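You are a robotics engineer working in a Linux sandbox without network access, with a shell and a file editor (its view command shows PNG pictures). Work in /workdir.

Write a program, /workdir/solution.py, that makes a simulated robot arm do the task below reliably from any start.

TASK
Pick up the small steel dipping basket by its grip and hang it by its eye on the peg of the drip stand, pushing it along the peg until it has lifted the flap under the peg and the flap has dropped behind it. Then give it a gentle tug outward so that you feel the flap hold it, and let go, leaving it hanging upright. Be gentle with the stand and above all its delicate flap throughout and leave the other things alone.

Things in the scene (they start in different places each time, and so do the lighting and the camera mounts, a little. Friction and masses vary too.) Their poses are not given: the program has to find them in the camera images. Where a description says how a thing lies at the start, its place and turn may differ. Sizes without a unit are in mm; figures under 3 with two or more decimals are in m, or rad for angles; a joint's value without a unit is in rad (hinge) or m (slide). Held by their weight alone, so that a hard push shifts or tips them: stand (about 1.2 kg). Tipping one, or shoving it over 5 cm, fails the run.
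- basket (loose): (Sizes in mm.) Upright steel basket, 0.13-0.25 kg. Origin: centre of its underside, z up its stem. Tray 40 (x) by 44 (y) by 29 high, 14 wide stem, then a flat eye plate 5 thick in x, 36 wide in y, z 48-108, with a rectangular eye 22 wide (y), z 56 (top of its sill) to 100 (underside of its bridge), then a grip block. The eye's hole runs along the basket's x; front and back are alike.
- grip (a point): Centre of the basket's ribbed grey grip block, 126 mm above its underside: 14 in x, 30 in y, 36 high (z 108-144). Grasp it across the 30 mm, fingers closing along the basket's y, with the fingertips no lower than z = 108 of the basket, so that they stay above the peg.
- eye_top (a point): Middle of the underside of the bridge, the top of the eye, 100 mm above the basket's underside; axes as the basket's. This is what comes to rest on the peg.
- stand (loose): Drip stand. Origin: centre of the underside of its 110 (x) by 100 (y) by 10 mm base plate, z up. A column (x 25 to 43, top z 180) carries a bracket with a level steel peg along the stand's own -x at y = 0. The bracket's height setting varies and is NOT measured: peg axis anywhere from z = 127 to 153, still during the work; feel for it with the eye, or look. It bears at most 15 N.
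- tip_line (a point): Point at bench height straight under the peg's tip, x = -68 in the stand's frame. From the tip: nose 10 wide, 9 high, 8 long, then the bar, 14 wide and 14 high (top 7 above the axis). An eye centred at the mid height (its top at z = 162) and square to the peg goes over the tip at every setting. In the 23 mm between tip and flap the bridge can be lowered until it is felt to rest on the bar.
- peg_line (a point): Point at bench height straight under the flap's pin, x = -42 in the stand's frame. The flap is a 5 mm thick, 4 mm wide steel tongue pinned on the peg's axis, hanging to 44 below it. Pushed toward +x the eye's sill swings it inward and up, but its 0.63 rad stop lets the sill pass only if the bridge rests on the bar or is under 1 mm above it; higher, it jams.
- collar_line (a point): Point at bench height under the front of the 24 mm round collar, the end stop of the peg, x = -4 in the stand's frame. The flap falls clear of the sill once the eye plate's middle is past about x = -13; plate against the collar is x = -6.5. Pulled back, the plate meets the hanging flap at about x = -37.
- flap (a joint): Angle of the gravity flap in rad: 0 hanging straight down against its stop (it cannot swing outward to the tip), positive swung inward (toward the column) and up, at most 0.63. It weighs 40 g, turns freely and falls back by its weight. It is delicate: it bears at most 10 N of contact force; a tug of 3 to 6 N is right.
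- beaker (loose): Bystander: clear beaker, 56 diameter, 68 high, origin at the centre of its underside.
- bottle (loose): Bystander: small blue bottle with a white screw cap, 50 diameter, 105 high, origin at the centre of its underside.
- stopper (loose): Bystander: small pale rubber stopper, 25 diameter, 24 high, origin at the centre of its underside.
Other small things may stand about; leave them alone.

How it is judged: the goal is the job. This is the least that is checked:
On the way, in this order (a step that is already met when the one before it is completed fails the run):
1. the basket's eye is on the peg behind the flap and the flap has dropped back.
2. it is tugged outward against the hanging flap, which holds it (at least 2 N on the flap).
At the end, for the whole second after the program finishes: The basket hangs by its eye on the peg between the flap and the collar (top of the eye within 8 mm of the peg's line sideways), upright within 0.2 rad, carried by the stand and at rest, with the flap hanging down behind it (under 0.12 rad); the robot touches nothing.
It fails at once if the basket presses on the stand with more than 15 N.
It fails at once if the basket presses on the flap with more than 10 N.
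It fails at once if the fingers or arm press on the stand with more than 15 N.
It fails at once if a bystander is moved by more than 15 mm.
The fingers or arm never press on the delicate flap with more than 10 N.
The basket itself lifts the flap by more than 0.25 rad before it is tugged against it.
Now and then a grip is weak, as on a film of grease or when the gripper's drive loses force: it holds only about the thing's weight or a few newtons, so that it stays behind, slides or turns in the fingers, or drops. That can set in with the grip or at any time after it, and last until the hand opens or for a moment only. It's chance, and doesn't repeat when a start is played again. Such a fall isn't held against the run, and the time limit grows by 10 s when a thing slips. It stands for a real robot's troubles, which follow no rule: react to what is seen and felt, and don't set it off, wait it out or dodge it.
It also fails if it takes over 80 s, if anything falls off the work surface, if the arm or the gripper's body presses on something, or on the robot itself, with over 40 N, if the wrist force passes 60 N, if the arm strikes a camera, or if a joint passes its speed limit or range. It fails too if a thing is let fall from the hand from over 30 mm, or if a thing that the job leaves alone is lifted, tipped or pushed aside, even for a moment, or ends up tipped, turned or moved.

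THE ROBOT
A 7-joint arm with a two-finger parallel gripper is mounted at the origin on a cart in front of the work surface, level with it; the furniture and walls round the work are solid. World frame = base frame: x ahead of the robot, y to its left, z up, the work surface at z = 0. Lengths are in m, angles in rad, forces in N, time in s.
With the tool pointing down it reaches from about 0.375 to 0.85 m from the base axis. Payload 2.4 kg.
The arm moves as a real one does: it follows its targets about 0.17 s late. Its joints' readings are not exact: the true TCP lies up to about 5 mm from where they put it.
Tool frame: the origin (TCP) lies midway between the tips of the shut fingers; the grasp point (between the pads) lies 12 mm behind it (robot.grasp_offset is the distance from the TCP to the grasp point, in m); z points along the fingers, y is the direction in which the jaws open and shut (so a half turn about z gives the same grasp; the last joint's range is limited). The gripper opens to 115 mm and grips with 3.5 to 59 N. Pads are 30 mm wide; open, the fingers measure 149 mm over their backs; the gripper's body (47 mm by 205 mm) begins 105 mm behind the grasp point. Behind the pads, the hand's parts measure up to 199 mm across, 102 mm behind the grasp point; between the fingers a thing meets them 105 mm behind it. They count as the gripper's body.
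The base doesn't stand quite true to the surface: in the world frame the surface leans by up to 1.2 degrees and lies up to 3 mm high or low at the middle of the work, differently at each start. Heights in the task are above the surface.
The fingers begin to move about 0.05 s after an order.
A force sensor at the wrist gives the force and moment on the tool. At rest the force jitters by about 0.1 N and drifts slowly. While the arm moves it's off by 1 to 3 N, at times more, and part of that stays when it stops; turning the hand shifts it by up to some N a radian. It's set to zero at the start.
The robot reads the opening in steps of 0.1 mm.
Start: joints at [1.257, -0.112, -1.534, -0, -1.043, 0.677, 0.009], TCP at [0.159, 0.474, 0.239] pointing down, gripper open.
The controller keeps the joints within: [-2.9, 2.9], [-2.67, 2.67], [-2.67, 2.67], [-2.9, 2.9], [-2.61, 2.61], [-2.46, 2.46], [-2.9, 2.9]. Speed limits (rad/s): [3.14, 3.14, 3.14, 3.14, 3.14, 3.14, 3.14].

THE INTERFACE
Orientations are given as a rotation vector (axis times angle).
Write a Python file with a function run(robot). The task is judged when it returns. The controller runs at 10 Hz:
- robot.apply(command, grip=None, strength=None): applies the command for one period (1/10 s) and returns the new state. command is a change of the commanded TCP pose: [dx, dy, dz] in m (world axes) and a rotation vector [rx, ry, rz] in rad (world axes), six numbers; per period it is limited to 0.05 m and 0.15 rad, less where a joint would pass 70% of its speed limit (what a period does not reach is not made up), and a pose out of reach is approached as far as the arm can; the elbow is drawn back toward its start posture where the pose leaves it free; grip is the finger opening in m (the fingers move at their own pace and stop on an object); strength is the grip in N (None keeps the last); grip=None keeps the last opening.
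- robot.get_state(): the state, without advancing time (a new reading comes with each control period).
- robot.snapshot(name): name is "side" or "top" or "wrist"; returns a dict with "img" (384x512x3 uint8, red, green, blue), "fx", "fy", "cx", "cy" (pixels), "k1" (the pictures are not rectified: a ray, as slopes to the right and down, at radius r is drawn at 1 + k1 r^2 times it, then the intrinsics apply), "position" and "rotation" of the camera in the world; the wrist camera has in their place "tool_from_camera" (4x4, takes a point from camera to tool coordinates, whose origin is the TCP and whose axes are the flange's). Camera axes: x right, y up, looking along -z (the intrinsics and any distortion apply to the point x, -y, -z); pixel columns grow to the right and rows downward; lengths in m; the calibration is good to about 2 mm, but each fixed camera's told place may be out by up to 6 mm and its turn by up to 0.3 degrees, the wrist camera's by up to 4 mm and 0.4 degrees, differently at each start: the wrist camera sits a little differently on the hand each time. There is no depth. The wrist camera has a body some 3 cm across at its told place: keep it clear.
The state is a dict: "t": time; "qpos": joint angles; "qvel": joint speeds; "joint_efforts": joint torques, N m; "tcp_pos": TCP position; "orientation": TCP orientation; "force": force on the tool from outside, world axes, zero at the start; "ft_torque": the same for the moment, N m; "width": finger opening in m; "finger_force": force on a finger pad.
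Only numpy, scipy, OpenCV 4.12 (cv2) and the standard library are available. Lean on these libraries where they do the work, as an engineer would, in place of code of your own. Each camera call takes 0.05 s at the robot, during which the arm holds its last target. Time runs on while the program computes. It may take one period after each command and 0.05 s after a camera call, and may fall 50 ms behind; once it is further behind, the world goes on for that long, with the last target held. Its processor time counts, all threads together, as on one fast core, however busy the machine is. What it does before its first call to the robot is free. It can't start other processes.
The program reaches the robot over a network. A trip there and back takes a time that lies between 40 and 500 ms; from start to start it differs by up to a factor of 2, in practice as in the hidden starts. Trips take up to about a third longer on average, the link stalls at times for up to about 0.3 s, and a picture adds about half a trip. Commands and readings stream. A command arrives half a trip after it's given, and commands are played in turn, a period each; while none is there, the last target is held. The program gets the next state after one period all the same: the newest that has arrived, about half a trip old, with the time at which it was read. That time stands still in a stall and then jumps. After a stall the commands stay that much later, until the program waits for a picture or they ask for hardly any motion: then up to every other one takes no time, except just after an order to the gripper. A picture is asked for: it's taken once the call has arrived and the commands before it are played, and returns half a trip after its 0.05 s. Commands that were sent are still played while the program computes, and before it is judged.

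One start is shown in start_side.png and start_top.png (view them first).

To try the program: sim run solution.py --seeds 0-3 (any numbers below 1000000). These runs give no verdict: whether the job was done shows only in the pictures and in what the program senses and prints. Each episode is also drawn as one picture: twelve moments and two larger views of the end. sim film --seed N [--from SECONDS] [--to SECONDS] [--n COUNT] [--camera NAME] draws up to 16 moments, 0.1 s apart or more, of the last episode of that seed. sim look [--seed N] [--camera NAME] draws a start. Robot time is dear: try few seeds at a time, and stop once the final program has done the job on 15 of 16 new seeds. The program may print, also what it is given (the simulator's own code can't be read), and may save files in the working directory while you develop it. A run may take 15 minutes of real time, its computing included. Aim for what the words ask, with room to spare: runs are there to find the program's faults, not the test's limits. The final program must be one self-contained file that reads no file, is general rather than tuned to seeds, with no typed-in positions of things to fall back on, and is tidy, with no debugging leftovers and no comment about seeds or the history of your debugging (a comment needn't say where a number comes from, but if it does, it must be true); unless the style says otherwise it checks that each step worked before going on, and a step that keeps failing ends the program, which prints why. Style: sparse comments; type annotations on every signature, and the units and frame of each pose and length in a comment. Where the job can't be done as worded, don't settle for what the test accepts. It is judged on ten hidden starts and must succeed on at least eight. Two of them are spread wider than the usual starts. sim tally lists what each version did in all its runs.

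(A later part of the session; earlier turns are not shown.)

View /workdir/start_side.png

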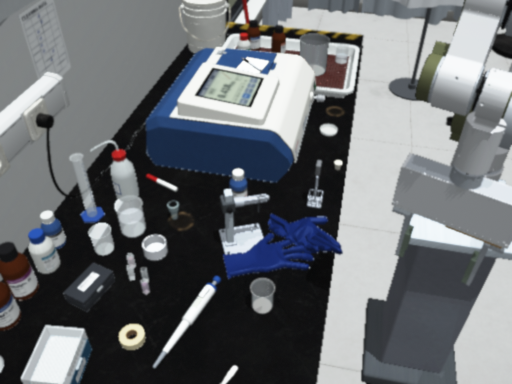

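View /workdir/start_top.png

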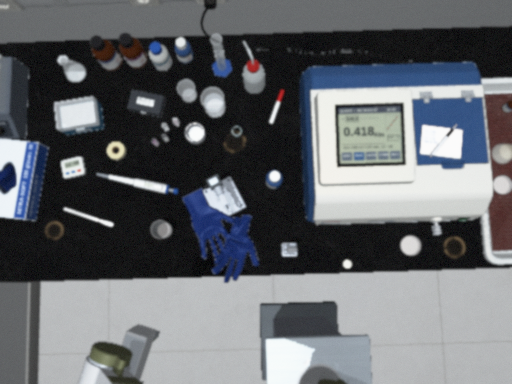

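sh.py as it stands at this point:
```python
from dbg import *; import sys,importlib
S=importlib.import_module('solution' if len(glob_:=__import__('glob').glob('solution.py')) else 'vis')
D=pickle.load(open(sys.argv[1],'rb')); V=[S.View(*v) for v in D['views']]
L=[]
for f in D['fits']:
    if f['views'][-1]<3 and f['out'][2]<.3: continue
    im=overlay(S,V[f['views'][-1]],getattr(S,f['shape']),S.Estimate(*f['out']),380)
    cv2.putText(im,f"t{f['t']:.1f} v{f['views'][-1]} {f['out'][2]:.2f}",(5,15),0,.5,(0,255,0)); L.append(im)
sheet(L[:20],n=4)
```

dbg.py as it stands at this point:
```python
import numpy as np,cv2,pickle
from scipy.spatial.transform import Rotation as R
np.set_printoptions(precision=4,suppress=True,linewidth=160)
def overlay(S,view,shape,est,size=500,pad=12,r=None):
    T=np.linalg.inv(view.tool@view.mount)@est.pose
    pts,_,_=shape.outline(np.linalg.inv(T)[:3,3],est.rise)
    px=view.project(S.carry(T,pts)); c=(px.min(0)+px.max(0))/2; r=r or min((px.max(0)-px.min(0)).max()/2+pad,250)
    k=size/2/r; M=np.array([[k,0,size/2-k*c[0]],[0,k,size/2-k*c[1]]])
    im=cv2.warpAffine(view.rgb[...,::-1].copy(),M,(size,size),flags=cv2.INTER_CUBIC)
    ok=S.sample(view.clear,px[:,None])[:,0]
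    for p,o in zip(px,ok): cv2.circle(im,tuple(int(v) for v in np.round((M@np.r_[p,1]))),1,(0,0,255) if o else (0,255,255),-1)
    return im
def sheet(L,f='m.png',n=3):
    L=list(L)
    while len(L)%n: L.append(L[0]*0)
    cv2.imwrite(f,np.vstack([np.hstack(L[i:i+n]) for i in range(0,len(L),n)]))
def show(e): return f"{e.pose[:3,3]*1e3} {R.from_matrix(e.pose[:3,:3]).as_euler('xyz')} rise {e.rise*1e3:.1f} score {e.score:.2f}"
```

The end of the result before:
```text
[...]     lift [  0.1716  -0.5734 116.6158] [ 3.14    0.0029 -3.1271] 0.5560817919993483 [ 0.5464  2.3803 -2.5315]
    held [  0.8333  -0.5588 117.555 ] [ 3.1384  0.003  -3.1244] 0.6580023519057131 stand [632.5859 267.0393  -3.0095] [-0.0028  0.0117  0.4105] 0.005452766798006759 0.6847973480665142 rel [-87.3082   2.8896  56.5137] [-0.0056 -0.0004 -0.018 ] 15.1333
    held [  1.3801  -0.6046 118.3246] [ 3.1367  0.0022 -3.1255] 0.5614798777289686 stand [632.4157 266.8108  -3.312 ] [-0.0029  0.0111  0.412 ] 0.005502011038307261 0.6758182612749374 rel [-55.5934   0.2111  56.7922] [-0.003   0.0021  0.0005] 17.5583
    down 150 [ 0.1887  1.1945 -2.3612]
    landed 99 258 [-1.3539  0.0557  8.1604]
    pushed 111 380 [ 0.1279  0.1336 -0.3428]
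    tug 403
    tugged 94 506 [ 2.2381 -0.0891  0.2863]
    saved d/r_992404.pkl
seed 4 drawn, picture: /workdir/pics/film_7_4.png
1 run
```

```bash
cd /workdir; python3 sh.py d/r_992404.pkl; cat > lg.py <<'E'
from dbg import *; import sys
D=pickle.load(open(sys.argv[1],'rb')); L=D['log']
P=[f for f in D['fits'] if f['shape']=='STAND'][-1]['out'][0]; Rs=P[:3,:3]
a,b,st=map(int,sys.argv[2:5]); k=int(sys.argv[5]) if len(sys.argv)>5 else a
off=L[k]['tcp_pos']-L[k]['c']
np.set_printoptions(precision=2,suppress=True,linewidth=170,floatmode='fixed',sign=' ')
for i in range(a,min(b,len(L)),st):
    l=L[i]; print(i,'%.2f'%l['t'],'cmd',Rs.T@(l['c']+off-P[:3,3])*1e3,'pos',Rs.T@(l['tcp_pos']-P[:3,3])*1e3,'F',Rs.T@l['force'],'M',Rs.T@l['ft_torque']*10,'w%.1f'%(l['width']*1e3),'%.0f'%l['finger_force'],l['k'] or '')
E
python3 lg.py d/r_992404.pkl 145 520 3
```

View /workdir/m.png

View /workdir/pics/film_7_4.png

```text
145 17.86 cmd [-53.32   0.90 175.22] pos [-53.32   0.90 175.22] F [ 0.11  1.55 -2.23] M [ 0.46 -0.12  0.15] w29.9 30 
148 18.17 cmd [-53.32   0.90 175.22] pos [-53.32   0.48 175.19] F [ 0.29  1.43 -2.31] M [ 0.24 -0.15  0.16] w29.9 30 
151 18.46 cmd [-53.32   0.90 174.98] pos [-53.33   0.44 175.19] F [ 0.08  1.37 -2.26] M [ 0.29 -0.14  0.15] w29.9 30 
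154 18.76 cmd [-53.32   0.90 174.62] pos [-53.31   0.44 175.20] F [ 0.31  1.46 -2.25] M [ 0.31 -0.12  0.23] w29.9 30 
157 19.06 cmd [-53.32   0.90 174.26] pos [-52.93   0.45 175.18] F [ 0.42  1.39 -2.52] M [ 0.24 -0.31  0.09] w29.9 30 
160 19.36 cmd [-53.32   0.90 173.90] pos [-52.56   0.45 175.44] F [ 0.21  1.48 -2.37] M [ 0.29 -0.24  0.15] w29.9 30 
163 19.66 cmd [-53.32   0.90 173.54] pos [-53.18   0.46 174.50] F [ 0.31  1.64 -2.19] M [ 0.35 -0.13  0.12] w29.9 30 
166 19.95 cmd [-53.32   0.90 173.18] pos [-53.30   0.45 174.09] F [ 0.32  1.74 -2.39] M [ 0.31 -0.17  0.09] w29.9 30 
169 20.27 cmd [-53.32   0.90 172.82] pos [-53.13   0.44 173.82] F [ 0.56  1.44 -2.38] M [ 0.33 -0.13  0.15] w29.9 30 
172 20.56 cmd [-53.31   0.90 172.46] pos [-53.15   0.45 173.54] F [ 0.40  1.50 -2.21] M [ 0.29 -0.14  0.14] w29.9 30 
175 20.86 cmd [-53.31   0.90 172.10] pos [-53.02   0.45 173.29] F [ 0.55  1.62 -2.23] M [ 0.37 -0.13  0.12] w29.9 30 
178 21.16 cmd [-53.31   0.91 171.74] pos [-53.06   0.44 173.02] F [ 0.07  1.57 -2.04] M [ 0.33 -0.08  0.16] w29.9 30 
181 21.47 cmd [-53.31   0.91 171.38] pos [-53.10   0.45 172.74] F [ 0.20  1.45 -2.05] M [ 0.36 -0.13  0.16] w29.9 30 
184 21.75 cmd [-53.31   0.91 171.02] pos [-52.91   0.44 172.51] F [ 0.15  1.81 -1.94] M [ 0.41 -0.15  0.16] w29.9 30 
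187 22.07 cmd [-53.31   0.91 170.66] pos [-52.99   0.45 172.19] F [ 0.37  1.46 -2.00] M [ 0.42 -0.12  0.13] w29.9 30 
190 22.35 cmd [-53.31   0.91 170.30] pos [-53.23   0.45 171.10] F [ 0.58  1.65 -2.32] M [ 0.39 -0.19  0.13] w29.9 30 
193 22.66 cmd [-53.31   0.91 169.94] pos [-53.04   0.47 170.76] F [ 0.40  1.62 -2.28] M [ 0.33 -0.32  0.16] w29.9 30 
196 22.97 cmd [-53.31   0.91 169.58] pos [-53.14   0.47 170.37] F [ 0.47  1.53 -2.23] M [ 0.29 -0.17  0.07] w29.9 30 
199 23.25 cmd [-53.31   0.91 169.22] pos [-53.19   0.47 170.02] F [ 0.25  1.58 -2.11] M [ 0.33 -0.10  0.08] w29.9 30 
202 23.56 cmd [-53.31   0.91 168.86] pos [-53.25   0.47 169.65] F [ 0.29  1.64 -2.25] M [ 0.24  0.01  0.12] w29.9 30 
205 23.86 cmd [-53.31   0.91 168.50] pos [-53.12   0.48 169.31] F [ 0.25  1.47 -2.23] M [ 0.30 -0.17  0.11] w29.9 30 
208 24.16 cmd [-53.31   0.91 168.14] pos [-53.18   0.48 168.95] F [ 0.31  1.33 -2.20] M [ 0.30 -0.11  0.20] w29.9 30 
211 24.46 cmd [-53.31   0.91 167.78] pos [-53.24   0.47 168.57] F [ 0.24  1.61 -2.25] M [ 0.27 -0.08  0.09] w29.9 30 
214 24.77 cmd [-53.31   0.91 167.42] pos [-53.12   0.47 168.21] F [ 0.40  1.39 -2.22] M [ 0.33 -0.12  0.14] w29.9 30 
217 25.07 cmd [-53.31   0.92 167.06] pos [-53.18   0.46 167.84] F [ 0.23  1.56 -2.51] M [ 0.24 -0.12  0.10] w29.9 30 
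220 25.36 cmd [-53.31   0.92 166.70] pos [-53.24   0.47 167.49] F [ 0.12  1.55 -2.23] M [ 0.24 -0.12  0.08] w29.9 30 
223 25.64 cmd [-53.31   0.92 166.34] pos [-53.12   0.21 167.17] F [ 0.45  1.41 -2.42] M [ 0.23 -0.17  0.14] w29.9 30 
226 25.96 cmd [-53.31   0.92 165.98] pos [-53.17   0.27 166.78] F [ 0.47  1.51 -2.32] M [ 0.34 -0.14  0.09] w29.9 30 
229 26.26 cmd [-53.31   0.92 165.62] pos [-53.24   0.22 166.43] F [ 0.41  1.46 -2.25] M [ 0.24 -0.20  0.13] w29.9 30 
232 26.56 cmd [-53.31   0.92 165.26] pos [-53.09   0.24 166.13] F [ 0.33  1.47 -2.45] M [ 0.29 -0.10  0.08] w29.9 30 
235 26.85 cmd [-53.31   0.92 164.90] pos [-53.17   0.25 165.74] F [ 0.31  1.76 -2.38] M [ 0.38 -0.15  0.12] w29.9 30 
238 27.16 cmd [-53.30   0.92 164.54] pos [-53.24   0.23 165.35] F [ 0.38  1.79 -2.17] M [ 0.36 -0.13  0.08] w29.9 30 
241 27.46 cmd [-53.30   0.92 164.18] pos [-53.12   0.26 165.03] F [ 0.34  1.62 -2.08] M [ 0.36 -0.16  0.06] w29.9 30 
244 27.76 cmd [-53.30   0.92 163.82] pos [-53.17   0.24 164.67] F [ 0.10  1.44 -2.32] M [ 0.30 -0.10  0.14] w29.9 30 
247 28.06 cmd [-53.30   0.92 163.46] pos [-53.16   0.25 164.52] F [ 0.09  1.59 -0.99] M [ 0.35  0.30  0.13] w29.9 30 
250 28.36 cmd [-53.30   0.92 163.22] pos [-53.00   0.23 164.45] F [-0.26  1.47  1.14] M [ 0.52  1.42  0.12] w29.9 30 
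253 28.67 cmd [-53.30   0.92 163.22] pos [-52.98   0.25 164.39] F [-1.05  1.47  4.18] M [ 0.67  2.89  0.14] w29.9 30 
256 28.96 cmd [-53.30   0.92 163.22] pos [-52.96   0.25 164.35] F [-1.21  1.44  5.81] M [ 0.75  3.55  0.16] w29.9 30 
259 29.26 cmd [-53.30   0.92 163.22] pos [-52.96   0.24 164.35] F [-1.27  1.44  5.76] M [ 0.74  3.56  0.17] w29.9 30 
262 29.82 cmd [-52.90   0.92 163.32] pos [-52.96   0.23 164.36] F [-1.05  1.60  5.78] M [ 0.78  3.52  0.16] w29.9 30 
265 30.12 cmd [-51.70   0.92 163.63] pos [-52.91   0.24 164.24] F [-2.17  1.55 10.08] M [ 1.09  6.13  0.16] w29.9 30 
268 30.43 cmd [-50.50   0.91 163.93] pos [-52.52   0.20 164.12] F [-3.39  1.43 15.51] M [ 1.23  9.61  0.21] w29.9 30 
271 30.71 cmd [-49.30   0.91 164.23] pos [-50.82   0.12 164.16] F [-3.29  1.34 14.93] M [ 0.69  8.95  0.24] w29.9 30 
274 31.02 cmd [-48.10   0.90 164.53] pos [-49.57   0.11 164.15] F [-3.12  1.58 13.80] M [ 0.65  8.30  0.19] w29.9 30 
277 31.32 cmd [-46.91   0.90 164.83] pos [-48.39   0.10 164.17] F [-3.03  1.35 12.88] M [ 0.64  7.82  0.18] w29.9 30 
280 31.62 cmd [-45.71   0.89 165.13] pos [-47.23   0.10 164.19] F [-2.68  1.35 12.13] M [ 0.60  7.39  0.25] w29.9 30 
283 31.93 cmd [-44.51   0.89 165.43] pos [-46.08   0.10 164.22] F [-2.75  1.13 11.11] M [ 0.48  6.90  0.15] w29.9 30 
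286 32.21 cmd [-43.31   0.88 165.74] pos [-45.04   0.10 164.25] F [-2.29  1.29 10.52] M [ 0.49  6.44  0.19] w29.9 30 
289 32.52 cmd [-42.11   0.88 166.04] pos [-43.88   0.07 164.27] F [-2.20  1.50  9.11] M [ 0.55  6.09  0.23] w29.9 30 
292 32.83 cmd [-40.91   0.87 166.34] pos [-42.82   0.07 164.28] F [-2.16  1.49  8.74] M [ 0.58  5.77  0.12] w29.9 30 
295 33.11 cmd [-39.71   0.87 166.64] pos [-41.73   0.07 164.31] F [-2.04  1.28  7.74] M [ 0.49  5.36  0.21] w29.9 30 
298 33.42 cmd [-38.51   0.86 166.94] pos [-41.35   0.06 164.31] F [-2.72  1.48  7.34] M [ 0.60  7.29  0.14] w29.9 30 
301 33.73 cmd [-37.31   0.86 167.24] pos [-39.60   0.05 164.36] F [-1.66  1.38  6.18] M [ 0.44  4.97  0.12] w29.9 30 
304 33.84 cmd [-36.11   0.85 167.54] pos [-38.88   0.05 164.39] F [-1.21  1.35  5.66] M [ 0.45  4.16  0.12] w29.9 30 
307 34.33 cmd [-34.91   0.85 167.85] pos [-37.89   0.04 164.41] F [-1.37  1.19  4.81] M [ 0.40  4.04  0.17] w29.9 30 
310 34.62 cmd [-33.71   0.84 167.97] pos [-36.42   0.08 165.16] F [ 0.05  1.42 -2.37] M [ 0.30  0.27  0.12] w29.9 30 
313 34.93 cmd [-32.51   0.84 167.84] pos [-34.26   0.05 167.97] F [ 0.12  1.34 -2.57] M [ 0.25  0.21  0.09] w29.9 30 
316 35.23 cmd [-31.31   0.83 167.71] pos [-33.01   0.02 168.29] F [ 0.32  1.33 -2.53] M [ 0.20  0.22  0.09] w29.9 30 
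319 35.52 cmd [-30.11   0.83 167.58] pos [-31.81   0.41 168.20] F [ 0.09  1.34 -2.67] M [ 0.29  0.25  0.09] w29.9 30 
322 35.83 cmd [-28.91   0.83 167.44] pos [-30.57   0.42 168.07] F [ 0.13  1.68 -2.36] M [ 0.28  0.33  0.22] w29.9 30 
325 36.12 cmd [-27.71   0.82 167.31] pos [-29.39   0.42 167.97] F [ 0.13  1.59 -2.63] M [ 0.35  0.23  0.09] w29.9 30 
328 36.42 cmd [-26.51   0.82 167.18] pos [-28.20   0.41 167.82] F [ 0.06  1.30 -2.55] M [ 0.33  0.23  0.17] w29.9 30 
331 36.73 cmd [-25.31   0.81 167.05] pos [-26.99   0.40 167.69] F [ 0.20  1.42 -2.56] M [ 0.26  0.27  0.16] w29.9 30 
334 37.01 cmd [-24.11   0.81 166.92] pos [-25.88   0.36 167.54] F [ 0.22  1.25 -2.91] M [ 0.24  0.21  0.05] w29.9 30 
337 37.27 cmd [-22.91   0.81 166.77] pos [-24.82   0.37 167.46] F [ 0.03  1.54 -2.57] M [ 0.41  0.27  0.15] w29.9 30 
340 37.62 cmd [-21.71   0.80 166.64] pos [-23.39   0.37 167.27] F [ 0.37  1.38 -2.61] M [ 0.31  0.33  0.08] w29.9 30 
343 37.92 cmd [-20.51   0.80 166.50] pos [-22.44   0.37 167.05] F [-0.27  1.49 -2.96] M [ 0.27  1.10  0.25] w29.9 30 
346 38.22 cmd [-19.31   0.79 166.34] pos [-21.58   0.36 166.76] F [-0.65  1.21 -3.14] M [ 0.26  2.61  0.09] w29.9 30 
349 38.52 cmd [-18.11   0.79 166.15] pos [-20.06   0.35 166.23] F [-0.39  1.56 -5.61] M [ 0.18  1.51  0.12] w29.9 30 
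352 38.82 cmd [-16.91   0.79 165.85] pos [-19.13   0.37 166.22] F [-0.96  1.55 -6.99] M [ 0.30  2.30  0.12] w29.9 30 
355 39.13 cmd [-15.71   0.78 165.55] pos [-17.66   0.33 166.24] F [-0.93  1.59 -7.07] M [ 0.27  2.97  0.16] w29.9 30 
358 39.42 cmd [-14.51   0.78 165.25] pos [-16.07   0.32 166.23] F [-0.87  1.60 -6.33] M [ 0.31  2.64  0.10] w29.9 30 
361 39.73 cmd [-13.31   0.77 165.04] pos [-13.38   0.28 167.41] F [ 0.60  1.71 -2.51] M [ 0.31  0.08  0.08] w29.9 30 
364 40.02 cmd [-12.11   0.77 164.92] pos [-13.71   0.28 165.72] F [ 0.04  1.54 -2.49] M [ 0.34  0.11  0.15] w29.9 30 
367 40.33 cmd [-10.91   0.77 164.79] pos [-12.54   0.27 165.45] F [ 0.26  1.16 -2.43] M [ 0.24 -0.08  0.03] w29.9 30 
370 40.62 cmd [ -9.71   0.76 164.67] pos [-11.38   0.25 165.30] F [ 0.18  1.38 -2.59] M [ 0.21 -0.07  0.19] w29.9 30 
373 40.93 cmd [ -8.50   0.76 164.54] pos [-10.14   0.27 165.17] F [ 0.48  1.23 -2.47] M [ 0.25 -0.18  0.04] w29.9 30 
376 41.22 cmd [ -8.50   0.76 164.54] pos [ -9.03   0.24 165.05] F [ 0.20  1.24 -2.50] M [ 0.18 -0.08  0.10] w29.9 30 
379 41.52 cmd [ -8.50   0.76 164.54] pos [ -8.43   0.24 164.97] F [ 0.32  1.33 -2.70] M [ 0.25 -0.13  0.15] w29.9 30 
382 41.82 cmd [ -8.50   0.76 164.54] pos [ -8.37   0.23 165.00] F [ 0.51  1.23 -2.79] M [ 0.10 -0.10  0.05] w29.9 30 
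385 42.34 cmd [ -8.52   0.75 166.04] pos [ -8.32   0.57 165.02] F [ 0.19  1.29 -2.29] M [ 0.26 -0.12  0.02] w29.9 30 
388 42.64 cmd [-11.65   0.76 166.04] pos [ -8.18   0.54 165.91] F [ 0.28  1.11 -2.01] M [ 0.23 -0.19  0.06] w29.9 30 
391 42.93 cmd [-18.52   0.79 166.03] pos [-11.20   0.57 166.66] F [ 0.12  1.40 -2.07] M [ 0.24  0.03  0.10] w29.9 30 
394 43.24 cmd [-25.40   0.81 166.02] pos [-19.08   0.60 166.82] F [ 0.25  1.41 -2.71] M [ 0.20 -0.08  0.14] w29.9 30 
397 43.54 cmd [-28.52   0.82 166.02] pos [-25.68   0.71 166.72] F [ 0.44  0.99 -2.38] M [ 0.34 -0.17  0.01] w29.9 30 
400 43.85 cmd [-28.52   0.82 166.02] pos [-28.21   0.73 166.52] F [ 0.55  1.36 -2.65] M [ 0.24 -0.10  0.06] w29.9 30 
403 44.14 cmd [-28.64   0.82 166.02] pos [-28.34   0.73 166.42] F [ 0.61  1.39 -2.40] M [ 0.23 -0.21  0.10] w29.9 30 
406 44.45 cmd [-29.00   0.83 166.02] pos [-28.44   0.72 166.55] F [ 0.55  1.48 -2.47] M [ 0.25 -0.23  0.05] w29.9 30 
409 44.73 cmd [-29.36   0.83 166.02] pos [-28.85   0.71 166.49] F [ 0.54  1.52 -2.41] M [ 0.29 -0.20  0.09] w29.9 30 
412 45.04 cmd [-29.72   0.83 166.02] pos [-29.26   0.74 166.47] F [ 0.35  1.60 -2.34] M [ 0.27 -0.13  0.12] w29.9 30 
415 45.34 cmd [-30.08   0.83 166.02] pos [-29.61   0.73 166.47] F [ 0.31  1.32 -2.57] M [ 0.26 -0.08  0.12] w29.9 30 
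418 45.65 cmd [-30.44   0.83 166.02] pos [-29.98   0.38 166.47] F [ 0.46  1.42 -2.48] M [ 0.25 -0.21  0.07] w29.9 30 
421 45.94 cmd [-30.80   0.83 166.02] pos [-30.33   0.33 166.48] F [ 0.33  1.55 -2.11] M [ 0.30 -0.21  0.05] w29.9 30 
424 46.24 cmd [-31.16   0.83 166.02] pos [-30.69   0.31 166.47] F [ 0.16  1.61 -2.29] M [ 0.25 -0.10  0.06] w29.9 30 
427 46.53 cmd [-31.52   0.83 166.02] pos [-31.04   0.33 166.48] F [ 0.29  1.58 -2.52] M [ 0.27 -0.15  0.10] w29.9 30 
430 46.84 cmd [-31.88   0.84 166.02] pos [-31.42   0.33 166.47] F [ 0.52  1.24 -2.47] M [ 0.18 -0.21  0.11] w29.9 30 
433 47.14 cmd [-32.24   0.84 166.01] pos [-31.78   0.33 166.46] F [ 0.17  1.38 -2.19] M [ 0.27 -0.15  0.06] w29.9 30 
436 47.45 cmd [-32.60   0.84 166.01] pos [-32.15   0.34 166.47] F [ 0.32  1.24 -2.58] M [ 0.20 -0.03  0.11] w29.9 30 
439 47.74 cmd [-32.96   0.84 166.01] pos [-32.49   0.34 166.46] F [ 0.41  1.09 -2.45] M [ 0.24 -0.13  0.09] w29.9 30 
442 48.05 cmd [-33.32   0.84 166.01] pos [-32.85   0.33 166.47] F [ 0.35  1.47 -2.21] M [ 0.24 -0.17  0.08] w29.9 30 
445 48.34 cmd [-33.68   0.84 166.01] pos [-33.18   0.36 166.49] F [ 0.35  1.51 -2.64] M [ 0.22 -0.16  0.12] w29.9 30 
448 48.64 cmd [-34.04   0.84 166.01] pos [-33.55   0.36 166.48] F [ 0.40  1.63 -2.46] M [ 0.25 -0.14  0.03] w29.9 30 
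451 48.93 cmd [-34.40   0.84 166.01] pos [-33.92   0.36 166.47] F [ 0.68  1.60 -2.65] M [ 0.23 -0.18  0.12] w29.9 30 
454 49.24 cmd [-34.76   0.85 166.01] pos [-34.28   0.35 166.47] F [ 0.45  1.44 -2.53] M [ 0.26 -0.20  0.02] w29.9 30 
457 49.54 cmd [-35.12   0.85 166.01] pos [-34.63   0.37 166.48] F [ 0.72  1.31 -2.56] M [ 0.21 -0.24  0.06] w29.9 30 
460 49.83 cmd [-35.48   0.85 166.01] pos [-35.00   0.36 166.46] F [ 0.47  1.25 -2.35] M [ 0.32 -0.20  0.06] w29.9 30 
463 50.14 cmd [-35.84   0.85 166.01] pos [-35.35   0.36 166.48] F [ 0.44  1.20 -2.49] M [ 0.20 -0.21  0.10] w29.9 30 
466 50.45 cmd [-36.20   0.85 166.01] pos [-35.74   0.37 166.46] F [ 0.54  1.46 -2.53] M [ 0.29 -0.22  0.13] w29.9 30 
469 50.74 cmd [-36.56   0.85 166.01] pos [-36.06   0.36 166.48] F [ 0.38  1.13 -2.64] M [ 0.22 -0.21  0.06] w29.9 30 
472 51.04 cmd [-36.92   0.85 166.01] pos [-36.43   0.36 166.48] F [ 0.53  1.07 -2.69] M [ 0.12 -0.20  0.07] w29.9 30 
475 51.34 cmd [-37.28   0.86 166.01] pos [-36.79   0.39 166.48] F [ 0.48  1.31 -2.64] M [ 0.22 -0.19  0.08] w29.9 30 
478 51.64 cmd [-37.64   0.86 166.01] pos [-37.16   0.39 166.47] F [ 0.71  1.14 -2.74] M [ 0.21 -0.22  0.02] w29.9 30 
481 51.94 cmd [-38.00   0.86 166.01] pos [-37.51   0.39 166.47] F [ 0.58  1.34 -2.32] M [ 0.25 -0.24  0.06] w29.9 30 
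484 52.23 cmd [-38.36   0.86 166.01] pos [-37.78   0.38 166.48] F [ 0.79  1.28 -2.57] M [ 0.25 -0.49  0.04] w29.9 30 
487 52.53 cmd [-38.72   0.86 166.01] pos [-37.95   0.38 166.53] F [ 1.16  1.27 -2.83] M [ 0.14 -1.50  0.09] w29.9 30 
490 52.85 cmd [-39.08   0.86 166.01] pos [-38.18   0.38 166.55] F [ 1.43  1.17 -2.62] M [ 0.05 -3.07  0.02] w29.9 30 
493 53.12 cmd [-39.44   0.86 166.01] pos [-38.37   0.37 166.60] F [ 1.93  1.31 -2.78] M [-0.06 -4.68  0.02] w29.9 30 
496 53.45 cmd [-39.80   0.86 166.01] pos [-38.66   0.35 166.61] F [ 2.95  1.14 -2.84] M [-0.27 -6.92 -0.02] w29.9 30 
499 53.74 cmd [-39.92   0.86 166.01] pos [-39.34   0.39 166.60] F [ 2.94  1.54 -2.68] M [ 0.03 -7.16 -0.04] w29.9 30 
502 54.04 cmd [-39.92   0.86 166.01] pos [-39.53   0.40 166.57] F [ 2.94  1.26 -2.43] M [ 0.03 -7.36 -0.01] w29.9 30 
505 54.33 cmd [-39.92   0.86 166.01] pos [-39.54   0.40 166.56] F [ 2.82  1.34 -2.29] M [ 0.06 -7.37  0.03] w29.9 30 
508 54.64 cmd [-39.92   0.86 166.01] pos [-39.58   0.40 166.56] F [ 3.04  1.38 -2.12] M [ 0.02 -7.81  0.02] w29.9 30 
511 55.17 cmd [-38.03   0.86 165.88] pos [-39.58   0.39 166.56] F [ 3.10  1.44 -2.16] M [ 0.09 -7.80  0.02] w29.9 30 
514 55.46 cmd [-31.18   0.83 165.43] pos [-39.35   0.41 166.47] F [ 2.42  1.25 -1.89] M [ 0.15 -6.76  0.00] w29.9 30 
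517 55.77 cmd [-25.44   0.81 165.06] pos [-31.90   0.34 164.98] F [ 0.65  1.22 -2.30] M [ 0.29 -0.63  0.07] w29.9 30
```

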